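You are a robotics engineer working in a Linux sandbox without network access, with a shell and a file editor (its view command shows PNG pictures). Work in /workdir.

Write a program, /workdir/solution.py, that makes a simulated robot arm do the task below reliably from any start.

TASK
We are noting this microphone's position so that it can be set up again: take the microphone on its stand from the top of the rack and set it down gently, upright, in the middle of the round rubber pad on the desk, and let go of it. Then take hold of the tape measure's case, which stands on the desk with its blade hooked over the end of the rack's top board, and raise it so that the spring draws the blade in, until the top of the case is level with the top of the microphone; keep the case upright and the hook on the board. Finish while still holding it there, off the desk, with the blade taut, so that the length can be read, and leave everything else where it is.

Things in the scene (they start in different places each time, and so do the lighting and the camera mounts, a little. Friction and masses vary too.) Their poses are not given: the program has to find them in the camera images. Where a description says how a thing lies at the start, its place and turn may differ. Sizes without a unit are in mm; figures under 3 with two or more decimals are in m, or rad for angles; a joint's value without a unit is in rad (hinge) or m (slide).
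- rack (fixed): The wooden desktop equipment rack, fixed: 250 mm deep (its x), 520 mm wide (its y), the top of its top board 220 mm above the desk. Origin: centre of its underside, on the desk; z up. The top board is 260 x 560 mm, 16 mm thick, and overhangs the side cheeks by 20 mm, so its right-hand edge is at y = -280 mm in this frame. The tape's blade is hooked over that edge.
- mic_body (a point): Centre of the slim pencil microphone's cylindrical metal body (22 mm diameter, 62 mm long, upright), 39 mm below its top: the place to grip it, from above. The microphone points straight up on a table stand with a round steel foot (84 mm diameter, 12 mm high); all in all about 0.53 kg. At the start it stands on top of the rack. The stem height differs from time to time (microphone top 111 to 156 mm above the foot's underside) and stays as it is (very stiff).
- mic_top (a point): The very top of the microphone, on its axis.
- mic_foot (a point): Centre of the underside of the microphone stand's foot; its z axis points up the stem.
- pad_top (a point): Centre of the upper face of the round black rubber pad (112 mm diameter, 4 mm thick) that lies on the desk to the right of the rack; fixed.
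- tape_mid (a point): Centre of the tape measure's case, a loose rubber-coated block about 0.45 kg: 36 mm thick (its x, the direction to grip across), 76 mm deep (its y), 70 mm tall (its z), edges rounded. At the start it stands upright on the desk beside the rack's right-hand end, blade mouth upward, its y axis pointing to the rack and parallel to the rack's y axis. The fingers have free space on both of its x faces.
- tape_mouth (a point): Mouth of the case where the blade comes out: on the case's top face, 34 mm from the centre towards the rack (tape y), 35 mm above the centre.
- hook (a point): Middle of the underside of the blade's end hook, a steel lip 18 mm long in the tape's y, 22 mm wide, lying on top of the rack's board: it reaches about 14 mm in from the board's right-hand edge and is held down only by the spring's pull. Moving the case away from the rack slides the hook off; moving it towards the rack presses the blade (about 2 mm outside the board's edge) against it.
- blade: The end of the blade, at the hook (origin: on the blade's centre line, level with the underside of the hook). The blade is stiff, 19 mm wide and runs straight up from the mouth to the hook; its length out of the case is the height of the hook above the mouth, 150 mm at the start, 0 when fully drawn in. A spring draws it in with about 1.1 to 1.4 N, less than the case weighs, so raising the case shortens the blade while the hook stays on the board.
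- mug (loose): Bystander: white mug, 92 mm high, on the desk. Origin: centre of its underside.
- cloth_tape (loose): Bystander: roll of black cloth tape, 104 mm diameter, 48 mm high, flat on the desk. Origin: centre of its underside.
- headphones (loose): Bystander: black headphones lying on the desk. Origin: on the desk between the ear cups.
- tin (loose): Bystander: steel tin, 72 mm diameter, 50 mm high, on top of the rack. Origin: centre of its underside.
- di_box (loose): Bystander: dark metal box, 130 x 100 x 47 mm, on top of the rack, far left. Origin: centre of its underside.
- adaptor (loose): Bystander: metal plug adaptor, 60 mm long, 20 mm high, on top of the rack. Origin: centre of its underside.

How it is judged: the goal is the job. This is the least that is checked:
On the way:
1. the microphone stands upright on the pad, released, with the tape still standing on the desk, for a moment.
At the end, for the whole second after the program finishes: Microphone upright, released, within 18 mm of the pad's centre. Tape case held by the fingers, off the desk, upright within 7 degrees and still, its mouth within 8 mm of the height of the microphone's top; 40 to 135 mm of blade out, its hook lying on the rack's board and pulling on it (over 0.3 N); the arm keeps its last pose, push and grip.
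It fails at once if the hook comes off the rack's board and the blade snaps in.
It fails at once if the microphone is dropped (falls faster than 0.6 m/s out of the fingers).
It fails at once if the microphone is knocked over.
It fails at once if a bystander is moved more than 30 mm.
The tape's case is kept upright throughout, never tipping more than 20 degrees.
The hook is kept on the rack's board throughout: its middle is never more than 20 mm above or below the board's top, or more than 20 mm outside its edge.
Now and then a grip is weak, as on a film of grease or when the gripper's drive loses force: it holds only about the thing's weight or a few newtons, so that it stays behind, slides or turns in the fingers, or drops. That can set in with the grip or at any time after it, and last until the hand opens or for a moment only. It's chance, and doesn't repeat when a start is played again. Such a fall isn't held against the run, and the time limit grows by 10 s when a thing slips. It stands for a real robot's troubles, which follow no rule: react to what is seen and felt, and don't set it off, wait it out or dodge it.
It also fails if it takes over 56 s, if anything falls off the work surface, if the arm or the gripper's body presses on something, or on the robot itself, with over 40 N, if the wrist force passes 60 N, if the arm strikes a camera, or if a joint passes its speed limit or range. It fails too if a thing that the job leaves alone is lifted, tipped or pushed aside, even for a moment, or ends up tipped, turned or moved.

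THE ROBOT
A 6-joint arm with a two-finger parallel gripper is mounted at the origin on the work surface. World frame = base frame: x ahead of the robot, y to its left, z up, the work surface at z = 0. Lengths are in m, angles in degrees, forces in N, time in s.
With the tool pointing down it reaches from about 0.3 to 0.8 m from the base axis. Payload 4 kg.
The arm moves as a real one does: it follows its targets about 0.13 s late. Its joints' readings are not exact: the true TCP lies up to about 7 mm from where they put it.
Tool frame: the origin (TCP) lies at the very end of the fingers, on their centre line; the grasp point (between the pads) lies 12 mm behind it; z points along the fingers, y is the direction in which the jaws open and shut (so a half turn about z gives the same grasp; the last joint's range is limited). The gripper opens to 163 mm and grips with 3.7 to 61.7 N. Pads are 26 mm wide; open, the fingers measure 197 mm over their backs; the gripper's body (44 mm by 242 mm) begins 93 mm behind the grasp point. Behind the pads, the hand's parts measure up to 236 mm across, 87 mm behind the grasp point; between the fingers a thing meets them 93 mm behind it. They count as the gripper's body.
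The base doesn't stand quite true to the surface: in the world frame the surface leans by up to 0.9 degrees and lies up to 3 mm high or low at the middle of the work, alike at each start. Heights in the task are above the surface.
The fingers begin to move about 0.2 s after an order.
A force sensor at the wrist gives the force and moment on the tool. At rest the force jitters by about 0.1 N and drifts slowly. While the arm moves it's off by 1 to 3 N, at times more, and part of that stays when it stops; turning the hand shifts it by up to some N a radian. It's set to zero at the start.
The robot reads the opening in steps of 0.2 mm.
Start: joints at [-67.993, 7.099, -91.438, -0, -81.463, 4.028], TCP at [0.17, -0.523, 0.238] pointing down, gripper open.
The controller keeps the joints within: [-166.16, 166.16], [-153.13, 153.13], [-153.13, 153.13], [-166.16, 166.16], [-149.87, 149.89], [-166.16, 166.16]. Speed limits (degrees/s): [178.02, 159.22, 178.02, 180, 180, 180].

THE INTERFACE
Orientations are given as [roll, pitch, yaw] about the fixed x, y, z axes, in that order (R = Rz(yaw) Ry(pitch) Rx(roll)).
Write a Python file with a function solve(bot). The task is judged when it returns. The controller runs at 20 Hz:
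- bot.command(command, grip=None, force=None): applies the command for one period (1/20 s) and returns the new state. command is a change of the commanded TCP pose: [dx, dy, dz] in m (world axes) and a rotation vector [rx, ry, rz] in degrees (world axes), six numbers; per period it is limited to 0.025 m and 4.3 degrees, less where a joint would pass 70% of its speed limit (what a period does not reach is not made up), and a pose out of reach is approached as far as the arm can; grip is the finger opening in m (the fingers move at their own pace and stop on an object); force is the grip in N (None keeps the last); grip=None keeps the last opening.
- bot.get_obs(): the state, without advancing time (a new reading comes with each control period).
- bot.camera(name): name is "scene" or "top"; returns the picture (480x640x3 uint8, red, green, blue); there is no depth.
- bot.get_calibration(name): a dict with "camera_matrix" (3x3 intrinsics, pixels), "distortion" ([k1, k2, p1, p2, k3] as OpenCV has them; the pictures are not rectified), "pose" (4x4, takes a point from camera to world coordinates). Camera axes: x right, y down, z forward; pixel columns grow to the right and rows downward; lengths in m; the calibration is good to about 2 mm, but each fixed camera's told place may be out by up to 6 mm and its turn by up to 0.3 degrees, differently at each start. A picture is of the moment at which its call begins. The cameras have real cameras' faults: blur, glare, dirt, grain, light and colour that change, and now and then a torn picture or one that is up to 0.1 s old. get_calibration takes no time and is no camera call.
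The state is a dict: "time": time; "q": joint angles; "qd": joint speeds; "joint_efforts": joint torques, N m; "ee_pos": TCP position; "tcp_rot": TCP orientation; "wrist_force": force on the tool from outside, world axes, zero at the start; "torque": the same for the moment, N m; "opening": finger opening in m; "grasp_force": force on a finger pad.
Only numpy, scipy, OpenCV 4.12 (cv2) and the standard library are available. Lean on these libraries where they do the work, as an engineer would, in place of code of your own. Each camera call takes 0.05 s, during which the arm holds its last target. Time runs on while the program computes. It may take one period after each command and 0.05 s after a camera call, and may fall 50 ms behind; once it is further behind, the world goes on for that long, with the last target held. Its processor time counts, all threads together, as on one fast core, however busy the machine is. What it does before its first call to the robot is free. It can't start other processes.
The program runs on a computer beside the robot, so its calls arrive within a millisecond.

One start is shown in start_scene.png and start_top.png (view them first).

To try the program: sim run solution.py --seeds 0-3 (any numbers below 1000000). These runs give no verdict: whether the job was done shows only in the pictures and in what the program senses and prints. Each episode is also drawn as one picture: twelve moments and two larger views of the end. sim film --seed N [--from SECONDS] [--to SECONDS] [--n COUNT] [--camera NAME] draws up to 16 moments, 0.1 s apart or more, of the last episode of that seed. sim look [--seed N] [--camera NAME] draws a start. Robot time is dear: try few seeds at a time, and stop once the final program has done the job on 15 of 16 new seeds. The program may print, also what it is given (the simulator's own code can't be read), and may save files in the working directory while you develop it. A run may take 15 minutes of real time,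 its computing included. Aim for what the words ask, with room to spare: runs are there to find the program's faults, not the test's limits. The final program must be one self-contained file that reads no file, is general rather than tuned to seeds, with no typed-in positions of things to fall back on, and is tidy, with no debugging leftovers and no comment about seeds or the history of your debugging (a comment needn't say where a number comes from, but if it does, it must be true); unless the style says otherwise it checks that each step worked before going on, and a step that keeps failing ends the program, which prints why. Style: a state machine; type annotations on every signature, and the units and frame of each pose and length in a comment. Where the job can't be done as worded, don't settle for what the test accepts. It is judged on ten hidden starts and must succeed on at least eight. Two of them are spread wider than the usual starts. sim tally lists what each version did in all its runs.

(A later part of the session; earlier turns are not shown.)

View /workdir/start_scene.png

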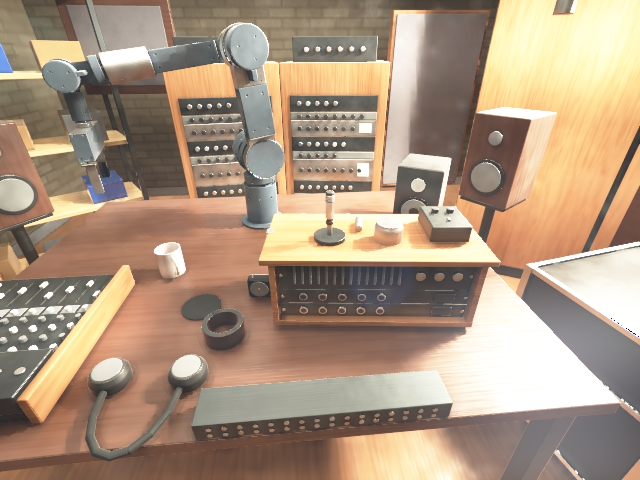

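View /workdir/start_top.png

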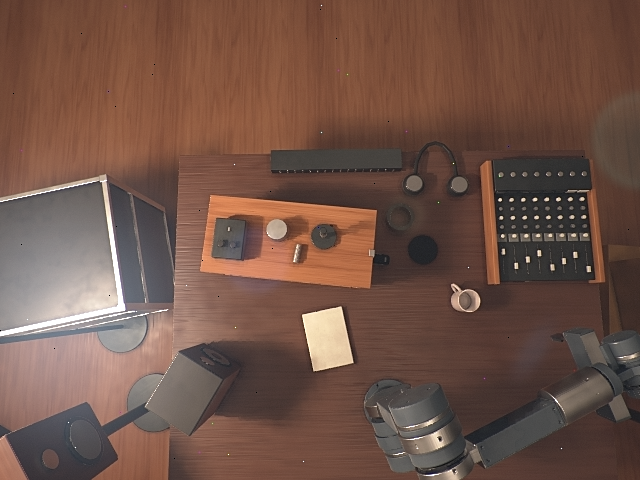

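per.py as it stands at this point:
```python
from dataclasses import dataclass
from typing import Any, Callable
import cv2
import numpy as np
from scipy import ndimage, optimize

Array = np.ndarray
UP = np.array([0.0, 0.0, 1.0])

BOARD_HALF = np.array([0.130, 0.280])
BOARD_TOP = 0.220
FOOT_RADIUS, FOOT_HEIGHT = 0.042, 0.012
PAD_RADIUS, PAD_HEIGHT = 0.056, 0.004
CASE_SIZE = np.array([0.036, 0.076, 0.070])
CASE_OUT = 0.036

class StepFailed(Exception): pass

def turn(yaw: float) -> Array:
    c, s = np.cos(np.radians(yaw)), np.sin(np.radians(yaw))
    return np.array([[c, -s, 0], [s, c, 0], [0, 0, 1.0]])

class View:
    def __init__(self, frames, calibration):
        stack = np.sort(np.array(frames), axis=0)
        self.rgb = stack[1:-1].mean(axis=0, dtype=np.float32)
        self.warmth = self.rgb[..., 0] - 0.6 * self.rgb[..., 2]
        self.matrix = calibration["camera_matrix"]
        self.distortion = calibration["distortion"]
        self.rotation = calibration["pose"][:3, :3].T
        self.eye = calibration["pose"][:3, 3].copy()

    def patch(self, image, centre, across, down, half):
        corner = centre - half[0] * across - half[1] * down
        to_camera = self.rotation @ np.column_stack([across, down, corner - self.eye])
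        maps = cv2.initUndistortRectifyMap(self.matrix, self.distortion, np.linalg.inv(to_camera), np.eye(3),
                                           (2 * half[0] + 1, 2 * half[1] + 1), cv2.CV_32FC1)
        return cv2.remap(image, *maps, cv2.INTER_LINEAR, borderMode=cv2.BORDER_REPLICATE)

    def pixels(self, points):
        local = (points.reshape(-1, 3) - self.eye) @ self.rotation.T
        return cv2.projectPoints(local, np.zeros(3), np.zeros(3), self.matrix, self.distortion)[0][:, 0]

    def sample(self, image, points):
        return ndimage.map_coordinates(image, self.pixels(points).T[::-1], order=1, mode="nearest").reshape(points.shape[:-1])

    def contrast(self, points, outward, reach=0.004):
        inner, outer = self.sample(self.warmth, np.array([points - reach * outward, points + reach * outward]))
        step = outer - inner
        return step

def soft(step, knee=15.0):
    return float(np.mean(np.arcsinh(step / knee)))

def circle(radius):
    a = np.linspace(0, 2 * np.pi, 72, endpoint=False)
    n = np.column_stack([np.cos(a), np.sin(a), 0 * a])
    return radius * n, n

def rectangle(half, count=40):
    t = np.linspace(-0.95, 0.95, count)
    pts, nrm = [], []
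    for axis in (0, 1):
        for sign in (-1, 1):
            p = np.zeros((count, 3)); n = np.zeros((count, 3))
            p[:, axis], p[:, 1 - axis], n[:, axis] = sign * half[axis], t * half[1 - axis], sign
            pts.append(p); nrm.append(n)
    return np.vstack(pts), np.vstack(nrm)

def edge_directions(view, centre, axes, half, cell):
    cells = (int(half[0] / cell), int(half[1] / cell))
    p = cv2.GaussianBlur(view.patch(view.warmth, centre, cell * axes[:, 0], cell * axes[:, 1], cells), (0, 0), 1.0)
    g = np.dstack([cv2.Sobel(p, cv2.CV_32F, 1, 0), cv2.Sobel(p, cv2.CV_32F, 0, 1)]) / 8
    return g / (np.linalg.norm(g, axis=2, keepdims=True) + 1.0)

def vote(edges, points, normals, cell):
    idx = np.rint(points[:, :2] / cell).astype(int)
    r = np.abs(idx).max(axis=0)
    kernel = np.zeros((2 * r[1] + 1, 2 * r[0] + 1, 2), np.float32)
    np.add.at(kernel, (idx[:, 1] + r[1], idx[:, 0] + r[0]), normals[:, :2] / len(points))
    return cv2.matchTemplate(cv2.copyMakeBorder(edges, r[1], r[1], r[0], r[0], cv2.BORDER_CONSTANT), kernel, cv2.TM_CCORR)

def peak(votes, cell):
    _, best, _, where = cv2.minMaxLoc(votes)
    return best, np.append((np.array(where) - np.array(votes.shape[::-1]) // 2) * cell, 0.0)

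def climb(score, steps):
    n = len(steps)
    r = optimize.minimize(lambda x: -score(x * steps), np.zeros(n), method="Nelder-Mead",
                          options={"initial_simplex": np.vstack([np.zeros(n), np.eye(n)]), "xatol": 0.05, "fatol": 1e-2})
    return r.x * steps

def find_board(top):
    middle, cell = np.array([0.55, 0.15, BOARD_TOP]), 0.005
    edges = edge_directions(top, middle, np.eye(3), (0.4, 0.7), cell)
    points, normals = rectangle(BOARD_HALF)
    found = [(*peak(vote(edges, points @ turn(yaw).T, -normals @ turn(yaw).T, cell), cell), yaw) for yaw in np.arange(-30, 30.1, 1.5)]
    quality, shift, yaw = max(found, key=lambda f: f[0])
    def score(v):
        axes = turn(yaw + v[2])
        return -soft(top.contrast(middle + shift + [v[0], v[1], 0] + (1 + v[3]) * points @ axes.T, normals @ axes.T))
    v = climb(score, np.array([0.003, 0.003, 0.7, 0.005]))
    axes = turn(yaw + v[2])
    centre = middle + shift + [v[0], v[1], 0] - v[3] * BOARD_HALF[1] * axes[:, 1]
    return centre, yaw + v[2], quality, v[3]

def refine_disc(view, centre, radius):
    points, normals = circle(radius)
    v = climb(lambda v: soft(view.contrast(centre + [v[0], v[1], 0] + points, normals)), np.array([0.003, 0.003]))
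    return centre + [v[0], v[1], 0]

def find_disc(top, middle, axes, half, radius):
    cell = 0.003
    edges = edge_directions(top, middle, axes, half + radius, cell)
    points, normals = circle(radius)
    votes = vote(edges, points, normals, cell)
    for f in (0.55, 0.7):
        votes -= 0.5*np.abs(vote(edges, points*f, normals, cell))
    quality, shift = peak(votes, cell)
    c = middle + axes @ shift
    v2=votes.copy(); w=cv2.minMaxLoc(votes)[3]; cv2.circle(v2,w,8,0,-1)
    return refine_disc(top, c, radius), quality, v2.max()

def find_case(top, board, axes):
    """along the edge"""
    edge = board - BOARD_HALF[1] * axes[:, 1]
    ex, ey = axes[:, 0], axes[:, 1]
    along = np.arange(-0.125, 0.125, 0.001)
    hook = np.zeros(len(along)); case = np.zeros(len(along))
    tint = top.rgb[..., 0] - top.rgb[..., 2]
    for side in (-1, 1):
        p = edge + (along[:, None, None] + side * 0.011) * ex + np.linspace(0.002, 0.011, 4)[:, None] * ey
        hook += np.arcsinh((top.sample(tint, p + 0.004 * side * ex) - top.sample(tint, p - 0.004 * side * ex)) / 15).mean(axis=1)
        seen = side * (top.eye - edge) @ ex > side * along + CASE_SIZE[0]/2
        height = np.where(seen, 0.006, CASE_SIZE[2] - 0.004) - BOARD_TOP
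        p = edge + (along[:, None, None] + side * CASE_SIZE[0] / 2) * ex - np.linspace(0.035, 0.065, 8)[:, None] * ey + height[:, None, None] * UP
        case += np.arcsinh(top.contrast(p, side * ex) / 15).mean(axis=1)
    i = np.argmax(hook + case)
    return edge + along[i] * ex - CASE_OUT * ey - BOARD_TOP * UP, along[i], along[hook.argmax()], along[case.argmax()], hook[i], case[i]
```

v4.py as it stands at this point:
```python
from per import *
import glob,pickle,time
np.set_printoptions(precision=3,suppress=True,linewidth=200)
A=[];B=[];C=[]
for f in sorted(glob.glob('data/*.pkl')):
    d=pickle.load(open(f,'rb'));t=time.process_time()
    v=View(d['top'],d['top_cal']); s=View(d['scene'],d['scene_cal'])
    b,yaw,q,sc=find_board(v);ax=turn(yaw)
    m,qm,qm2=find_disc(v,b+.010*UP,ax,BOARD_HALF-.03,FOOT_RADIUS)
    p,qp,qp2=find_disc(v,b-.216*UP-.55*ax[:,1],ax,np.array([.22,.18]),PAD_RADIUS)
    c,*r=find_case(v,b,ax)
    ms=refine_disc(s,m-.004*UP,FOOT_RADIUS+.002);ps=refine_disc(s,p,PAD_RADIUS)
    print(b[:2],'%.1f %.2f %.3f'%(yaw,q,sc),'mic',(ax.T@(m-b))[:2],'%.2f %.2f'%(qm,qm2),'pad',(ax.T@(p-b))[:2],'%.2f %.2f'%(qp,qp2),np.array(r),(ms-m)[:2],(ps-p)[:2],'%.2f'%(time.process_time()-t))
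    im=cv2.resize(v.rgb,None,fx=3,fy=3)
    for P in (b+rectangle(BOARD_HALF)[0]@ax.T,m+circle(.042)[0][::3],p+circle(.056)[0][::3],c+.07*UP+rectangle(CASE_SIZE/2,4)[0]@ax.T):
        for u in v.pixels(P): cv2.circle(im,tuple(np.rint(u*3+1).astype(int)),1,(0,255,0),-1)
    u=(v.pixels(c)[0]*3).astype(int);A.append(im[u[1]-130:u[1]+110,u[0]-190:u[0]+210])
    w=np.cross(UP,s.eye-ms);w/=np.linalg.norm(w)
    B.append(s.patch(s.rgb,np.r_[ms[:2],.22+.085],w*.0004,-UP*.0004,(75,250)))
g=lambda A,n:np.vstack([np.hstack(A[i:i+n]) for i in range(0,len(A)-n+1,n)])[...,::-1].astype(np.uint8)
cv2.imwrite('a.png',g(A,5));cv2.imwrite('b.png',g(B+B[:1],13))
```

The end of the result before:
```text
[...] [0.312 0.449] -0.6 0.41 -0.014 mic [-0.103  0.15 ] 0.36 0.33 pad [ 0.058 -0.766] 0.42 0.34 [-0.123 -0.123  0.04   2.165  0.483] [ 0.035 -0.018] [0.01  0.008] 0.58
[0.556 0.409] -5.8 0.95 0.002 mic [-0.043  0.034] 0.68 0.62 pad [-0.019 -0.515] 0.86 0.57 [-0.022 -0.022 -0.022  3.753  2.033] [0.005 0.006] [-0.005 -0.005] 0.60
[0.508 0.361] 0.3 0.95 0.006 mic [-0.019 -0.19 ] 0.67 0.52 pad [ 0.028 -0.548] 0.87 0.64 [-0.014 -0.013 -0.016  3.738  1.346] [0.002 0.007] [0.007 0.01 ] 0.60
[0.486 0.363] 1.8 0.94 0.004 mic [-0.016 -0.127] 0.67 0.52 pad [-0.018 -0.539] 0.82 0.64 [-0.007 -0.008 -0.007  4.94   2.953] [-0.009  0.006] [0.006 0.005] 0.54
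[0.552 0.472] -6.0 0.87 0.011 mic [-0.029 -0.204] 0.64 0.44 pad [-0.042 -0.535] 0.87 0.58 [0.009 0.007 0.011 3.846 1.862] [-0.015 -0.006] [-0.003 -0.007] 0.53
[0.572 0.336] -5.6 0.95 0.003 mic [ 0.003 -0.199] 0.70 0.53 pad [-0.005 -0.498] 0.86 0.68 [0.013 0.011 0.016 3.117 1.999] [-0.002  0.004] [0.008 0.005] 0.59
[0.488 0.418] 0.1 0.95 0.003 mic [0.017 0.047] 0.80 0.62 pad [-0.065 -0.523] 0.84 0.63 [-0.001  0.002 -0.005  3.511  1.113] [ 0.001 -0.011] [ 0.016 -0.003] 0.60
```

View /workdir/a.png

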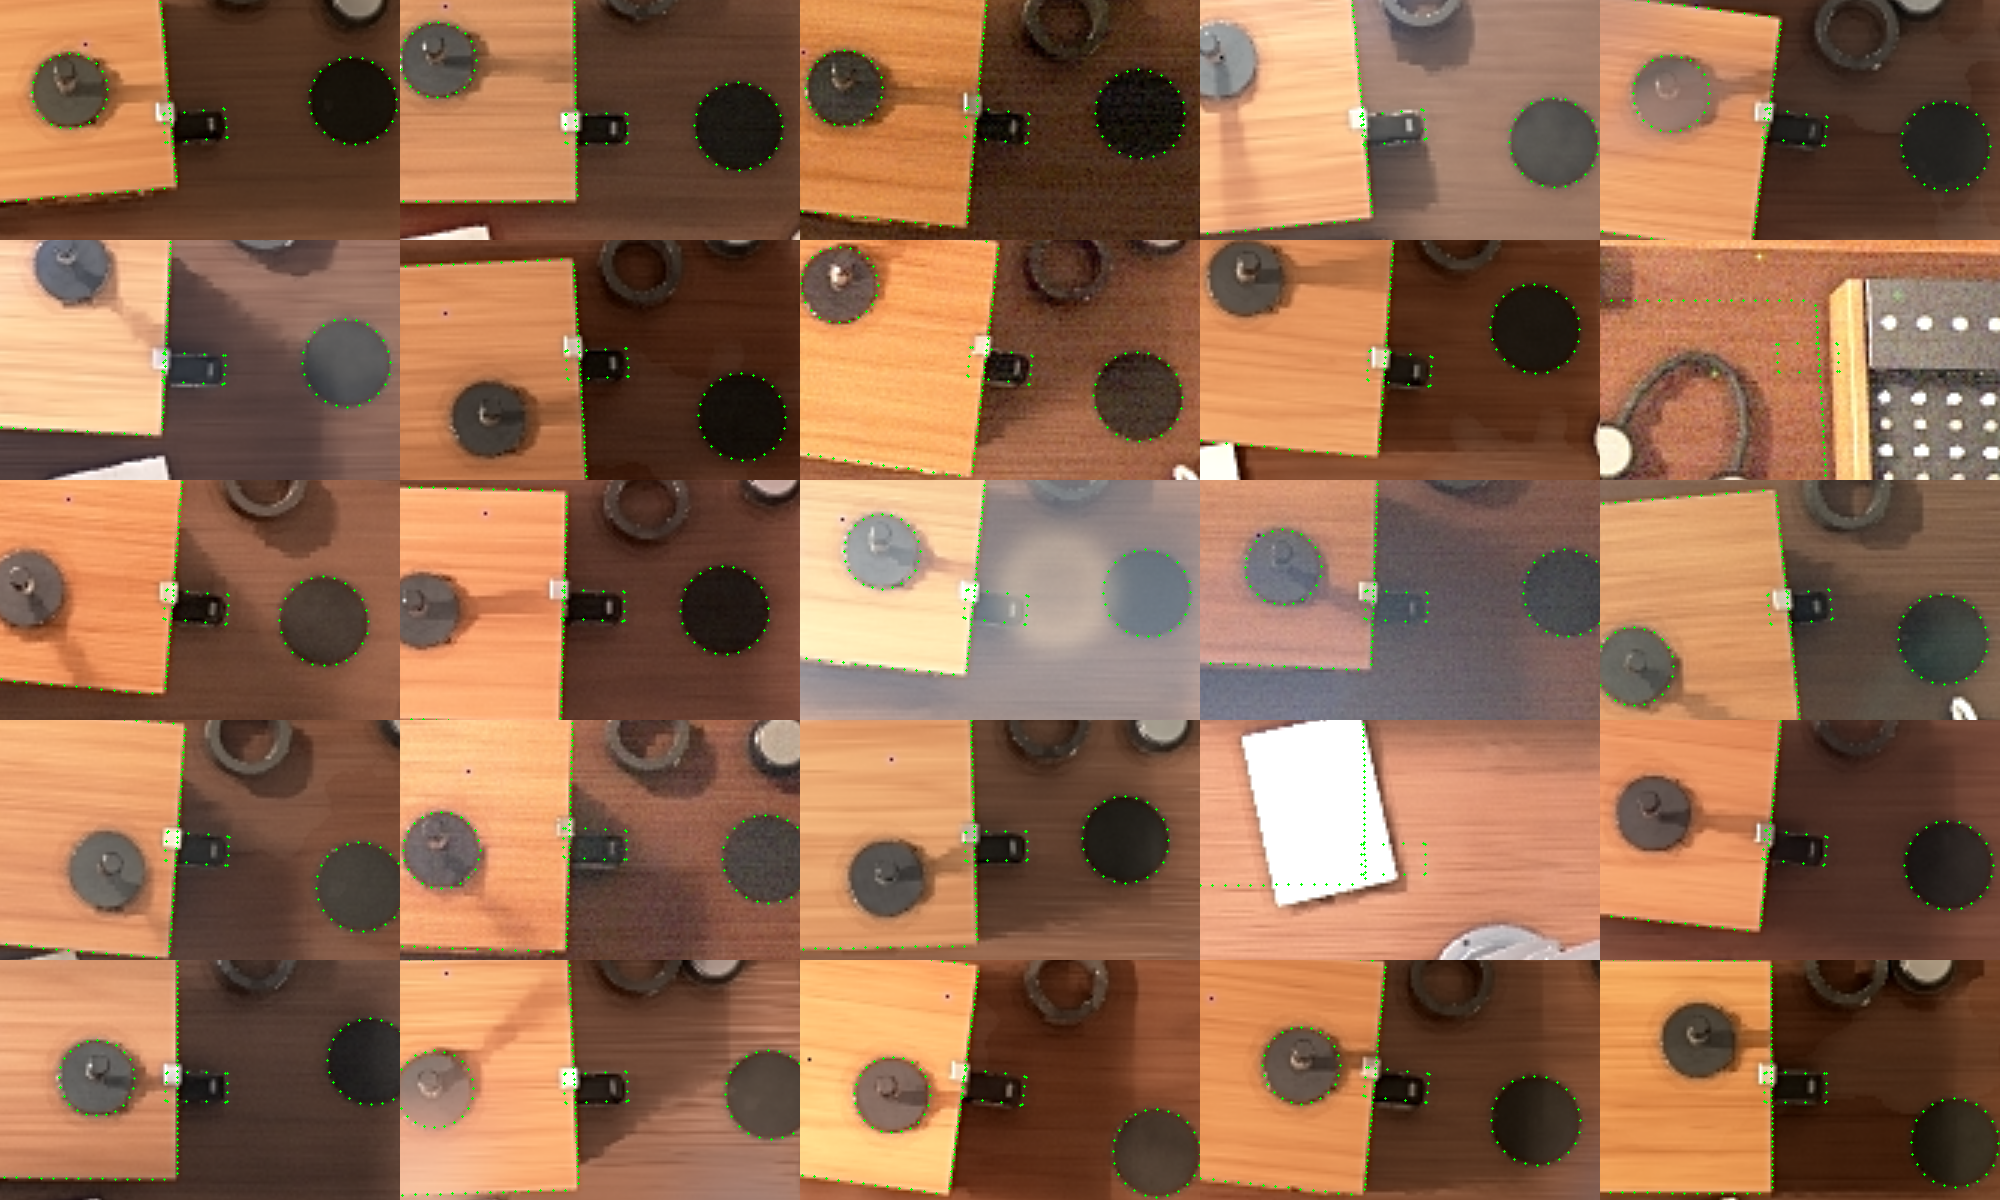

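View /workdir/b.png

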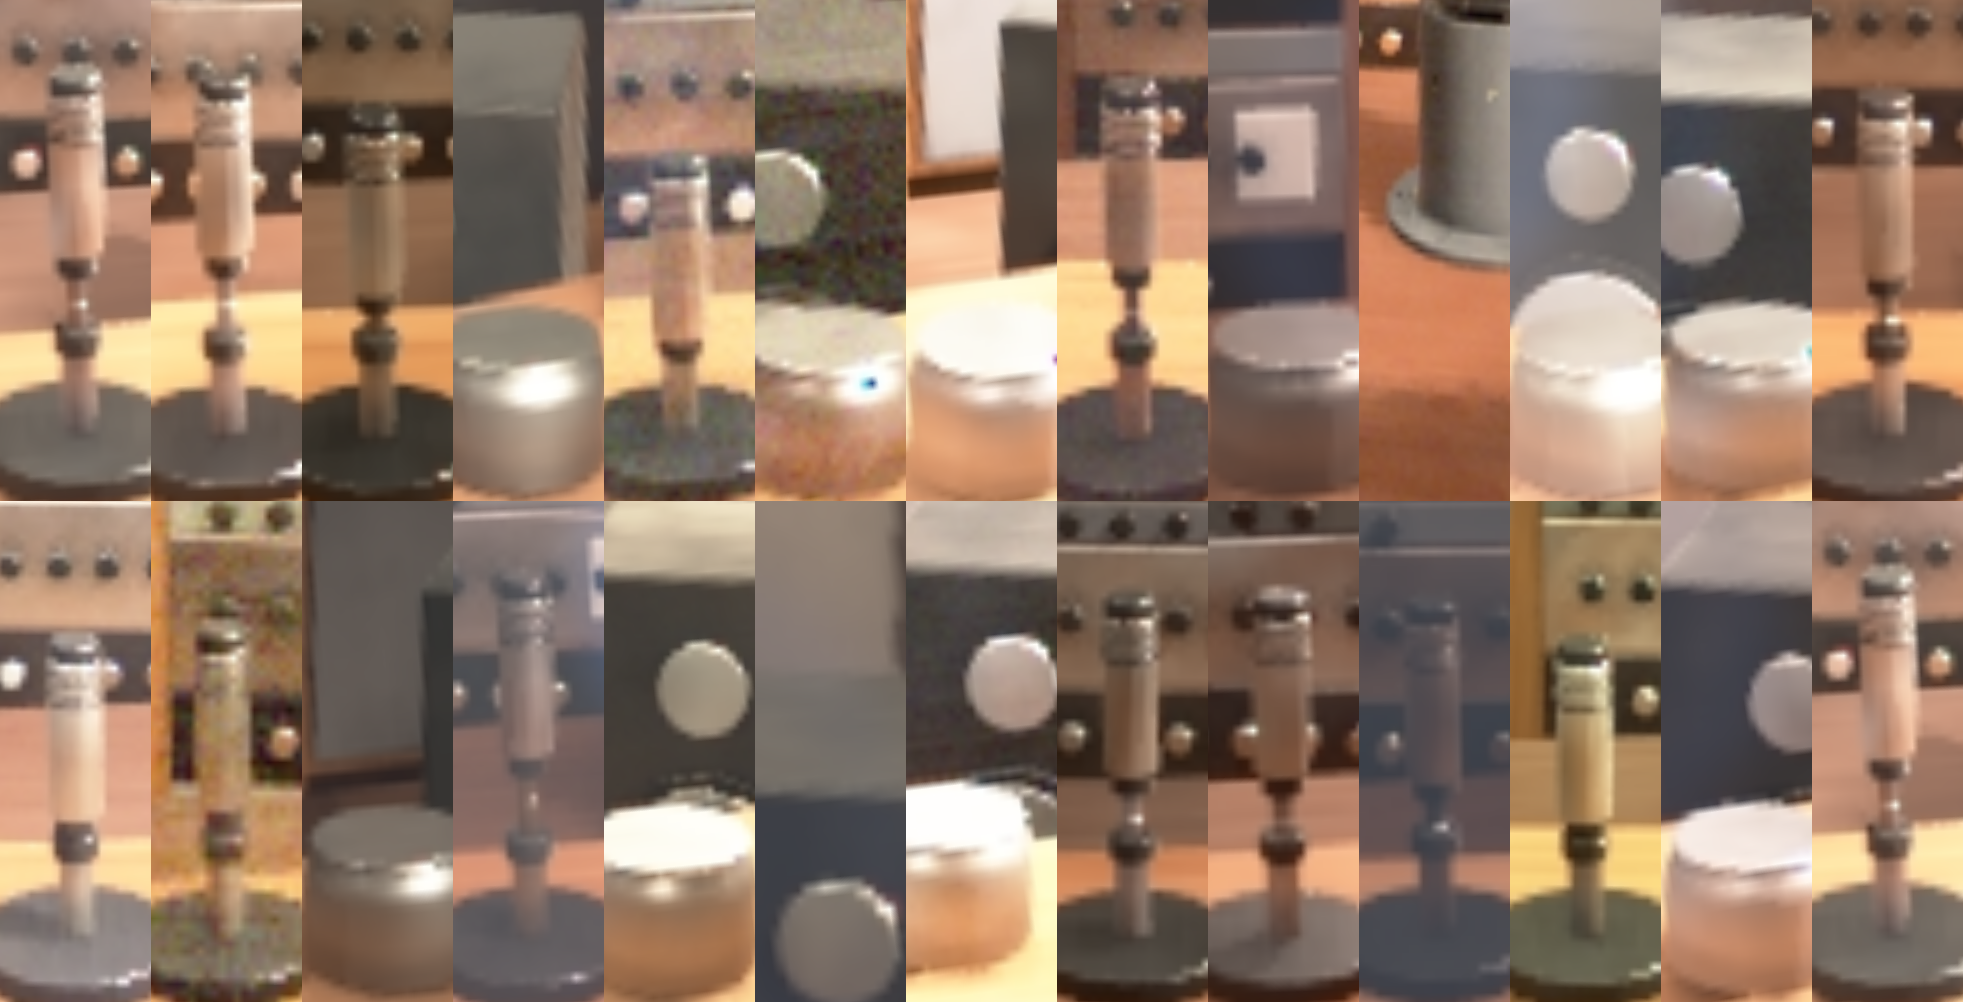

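```bash
cd /workdir; python3 - <<'E'
s=open('per.py').read()
s=s.replace("self.rgb[..., 0] - 0.6 * self.rgb[..., 2]","self.rgb @ np.float32([1.0, 0.4, -0.5])")
a=s.index("def refine_disc");b=s.index("def find_case")
s=s[:a]+'''def fit_disc(view, centre, radius):
    points, normals = circle(radius)
    v = climb(lambda v: soft(view.contrast(centre + [v[0], v[1], 0] + points, normals, 0.003)), np.array([0.003, 0.003]))
    return centre + [v[0], v[1], 0]

def disc_quality(view, centre, radius):
    points, normals = circle(radius)
    rings = view.sample(view.warmth, centre + np.array([0.45*points, 0.7 * points, points - 0.003 * normals, points + 0.004 * normals]))
    step = rings[3] - rings[:3].max(axis=0)
    spread = np.median(np.abs(rings[3] - np.median(rings[:3])))
    return float(np.mean(np.clip(step / (spread + 5), -1, 1))), float(np.median(step))

def find_disc(top, middle, axes, half, radius):
    cell = 0.003
    edges = edge_directions(top, middle, axes, half + radius, cell)
    votes = vote(edges, *circle(radius), cell)
    found=[]
    for _ in range(4):
        q, shift = peak(votes, cell)
        cv2.circle(votes, cv2.minMaxLoc(votes)[3], 10, 0, -1)
        c = fit_disc(top, middle + axes @ shift, radius)
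        found.append((*disc_quality(top, c, radius),q,c))
    found.sort(key=lambda f:-f[0])
    return found[0][3], found[0][:3], found[1][:3]

def mic_height(scene, foot):
    across = np.cross(UP, scene.eye - foot); across /= np.linalg.norm(across)
    strip = scene.patch(scene.rgb.mean(axis=2), foot + 0.085 * UP, 0.001 * across, 0.001 * UP, (10, 85))
    below_top = np.arange(84, 1, -1)
    template = np.tile(np.float32((below_top > 9) & (below_top < 76))[:, None], (1, 11))
    template = cv2.GaussianBlur(template,(0,0),1.5)
    fit = cv2.matchTemplate(strip, template, cv2.TM_CCOEFF_NORMED).max(axis=1)
    heights = np.arange(len(fit)) + below_top[0]
    fit[(heights < 105) | (heights > 162)] = -1
    i=fit.argmax()
    return heights[i] / 1000, fit[i], fit[np.abs(np.arange(len(fit))-i)>6].max()

'''+s[b:]
open('per.py','w').write(s)
s=open('v4.py').read()
s=s.replace('refine_disc','fit_disc').replace("'%.2f %.2f'%(qm,qm2)","np.round(qm,2),np.round(qm2,2)").replace("'%.2f %.2f'%(qp,qp2)","np.round(qp,2),np.round(qp2,2)").replace("np.array(r),(ms-m)[:2],(ps-p)[:2]","np.array(H:=mic_height(s,np.r_[ms[:2],.22]))").replace("(75,250)))","(75,250)));B[-1][int(250-(H[0]-.085)/.0004),:40]=(0,255,0)").replace("print(b[:2],","print(").replace("(ax.T@(m-b))[:2],","").replace("(ax.T@(p-b))[:2],","")
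open('v4.py','w').write(s)
E
python3 v4.py
```

View /workdir/a.png

View /workdir/b.png

```text
3.1 0.96 -0.000 mic [ 0.77 89.29  0.95] [ 0.34 22.66  0.68] pad [ 0.77 40.08  0.93] [0.1  3.37 0.71] [0.157 0.694 0.428] 0.56
1.1 0.95 0.005 mic [ 0.74 76.68  0.95] [ 0.39 31.1   0.8 ] pad [ 0.8  43.29  0.93] [0.13 4.31 0.6 ] [0.157 0.603 0.27 ] 0.56
-5.9 0.97 0.007 mic [ 0.77 97.87  0.96] [0.39 8.31 0.71] pad [ 0.76 34.79  0.92] [0.21 5.36 0.67] [0.144 0.597 0.443] 0.56
6.2 0.97 0.004 mic [ 0.78 67.51  0.95] [ 0.28 15.51  0.72] pad [ 0.86 54.81  0.95] [ 0.15 22.57  0.56] [0.133 0.478 0.364] 0.57
-6.7 0.96 0.006 mic [ 0.59 28.33  0.89] [0.38 4.4  0.53] pad [ 0.71 24.57  0.89] [0.1  1.06 0.55] [0.125 0.742 0.405] 0.52
-3.2 0.94 0.003 mic [  0.74 106.6    0.96] [0.27 7.45 0.64] pad [ 0.68 40.95  0.92] [0.05 3.85 0.78] [0.153 0.44  0.331] 0.58
3.8 0.96 0.007 mic [ 0.72 78.7   0.95] [0.31 6.9  0.65] pad [ 0.75 30.82  0.91] [0.32 4.42 0.73] [0.13  0.8   0.367] 0.57
-6.7 0.96 0.004 mic [ 0.7  99.13  0.96] [ 0.4  16.73  0.63] pad [ 0.75 59.24  0.95] [0.12 3.31 0.81] [0.154 0.547 0.338] 0.59
-3.6 0.96 0.001 mic [ 0.73 91.7   0.96] [0.38 8.22 0.7 ] pad [ 0.76 42.05  0.93] [0.39 7.98 0.76] [0.139 0.514 0.342] 0.52
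3.7 0.82 0.004 mic [  0.77 104.28   0.96] [ 0.28 11.25  0.79] pad [ 0.7  45.74  0.92] [ 0.02 10.7   0.68] [0.151 0.528 0.406] 0.60
-4.5 0.94 0.005 mic [ 0.77 71.14  0.95] [ 0.34 22.25  0.81] pad [ 0.77 49.07  0.94] [0.26 8.07 0.61] [0.134 0.77  0.452] 0.53
-3.7 0.97 0.007 mic [ 0.76 99.35  0.96] [ 0.31 10.44  0.64] pad [ 0.8  43.21  0.93] [0.39 7.05 0.71] [0.118 0.823 0.408] 0.60
-6.4 0.77 0.005 mic [ 0.73 68.28  0.94] [ 0.35 15.12  0.73] pad [ 0.68 28.59  0.54] [ 0.68 28.61  0.9 ] [0.149 0.63  0.534] 0.52
-3.4 0.94 0.007 mic [ 0.71 43.44  0.92] [ 0.32 12.86  0.61] pad [ 0.73 32.95  0.91] [ 0.22 13.24  0.71] [0.131 0.777 0.527] 0.64
5.1 0.95 0.003 mic [ 0.74 77.66  0.95] [ 0.31 23.63  0.6 ] pad [ 0.69 35.95  0.91] [ 0.3  10.9   0.74] [0.134 0.693 0.36 ] 0.64
-6.2 0.97 0.005 mic [ 0.79 72.27  0.95] [ 0.32 18.66  0.6 ] pad [ 0.77 36.41  0.92] [0.2  5.48 0.5 ] [0.153 0.558 0.364] 0.55
-2.2 0.96 0.004 mic [  0.73 100.67   0.96] [ 0.22 14.38  0.74] pad [ 0.79 47.9   0.94] [ 0.17 15.04  0.76] [0.158 0.704 0.288] 0.57
2.6 0.96 0.003 mic [ 0.77 90.47  0.96] [ 0.42 10.57  0.65] pad [ 0.82 46.87  0.94] [ 0.26 12.38  0.81] [0.13  0.793 0.325] 0.52
-6.0 0.55 -0.001 mic [ 0.8  75.03  0.95] [0.39 7.66 0.74] pad [ 0.89 73.65  0.96] [ 0.89 73.7   0.61] [0.112 0.685 0.552] 0.54
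-5.8 0.97 0.002 mic [ 0.82 93.43  0.96] [0.34 8.51 0.65] pad [ 0.76 37.51  0.92] [0.29 4.79 0.62] [0.143 0.703 0.507] 0.55
0.3 0.96 0.006 mic [ 0.75 67.16  0.95] [ 0.38 30.97  0.62] pad [ 0.83 32.7   0.91] [0.3  5.87 0.69] [0.15  0.43  0.419] 0.58
1.9 0.96 0.005 mic [ 0.7  44.28  0.93] [0.39 5.57 0.65] pad [ 0.82 60.7   0.95] [-0.09 -2.87  0.57] [0.149 0.482 0.362] 0.55
-5.8 0.97 0.010 mic [  0.83 103.18   0.97] [0.27 6.39 0.52] pad [ 0.74 43.45  0.93] [0.33 6.66 0.7 ] [0.146 0.504 0.252] 0.56
-5.7 0.96 0.003 mic [ 0.76 84.15  0.96] [ 0.32 20.13  0.63] pad [ 0.8  42.26  0.93] [0.31 8.19 0.79] [0.13  0.715 0.427] 0.56
0.1 0.96 0.003 mic [  0.77 111.09   0.96] [0.39 9.88 0.65] pad [ 0.69 32.82  0.91] [0.09 3.36 0.64] [0.141 0.558 0.374] 0.54
```

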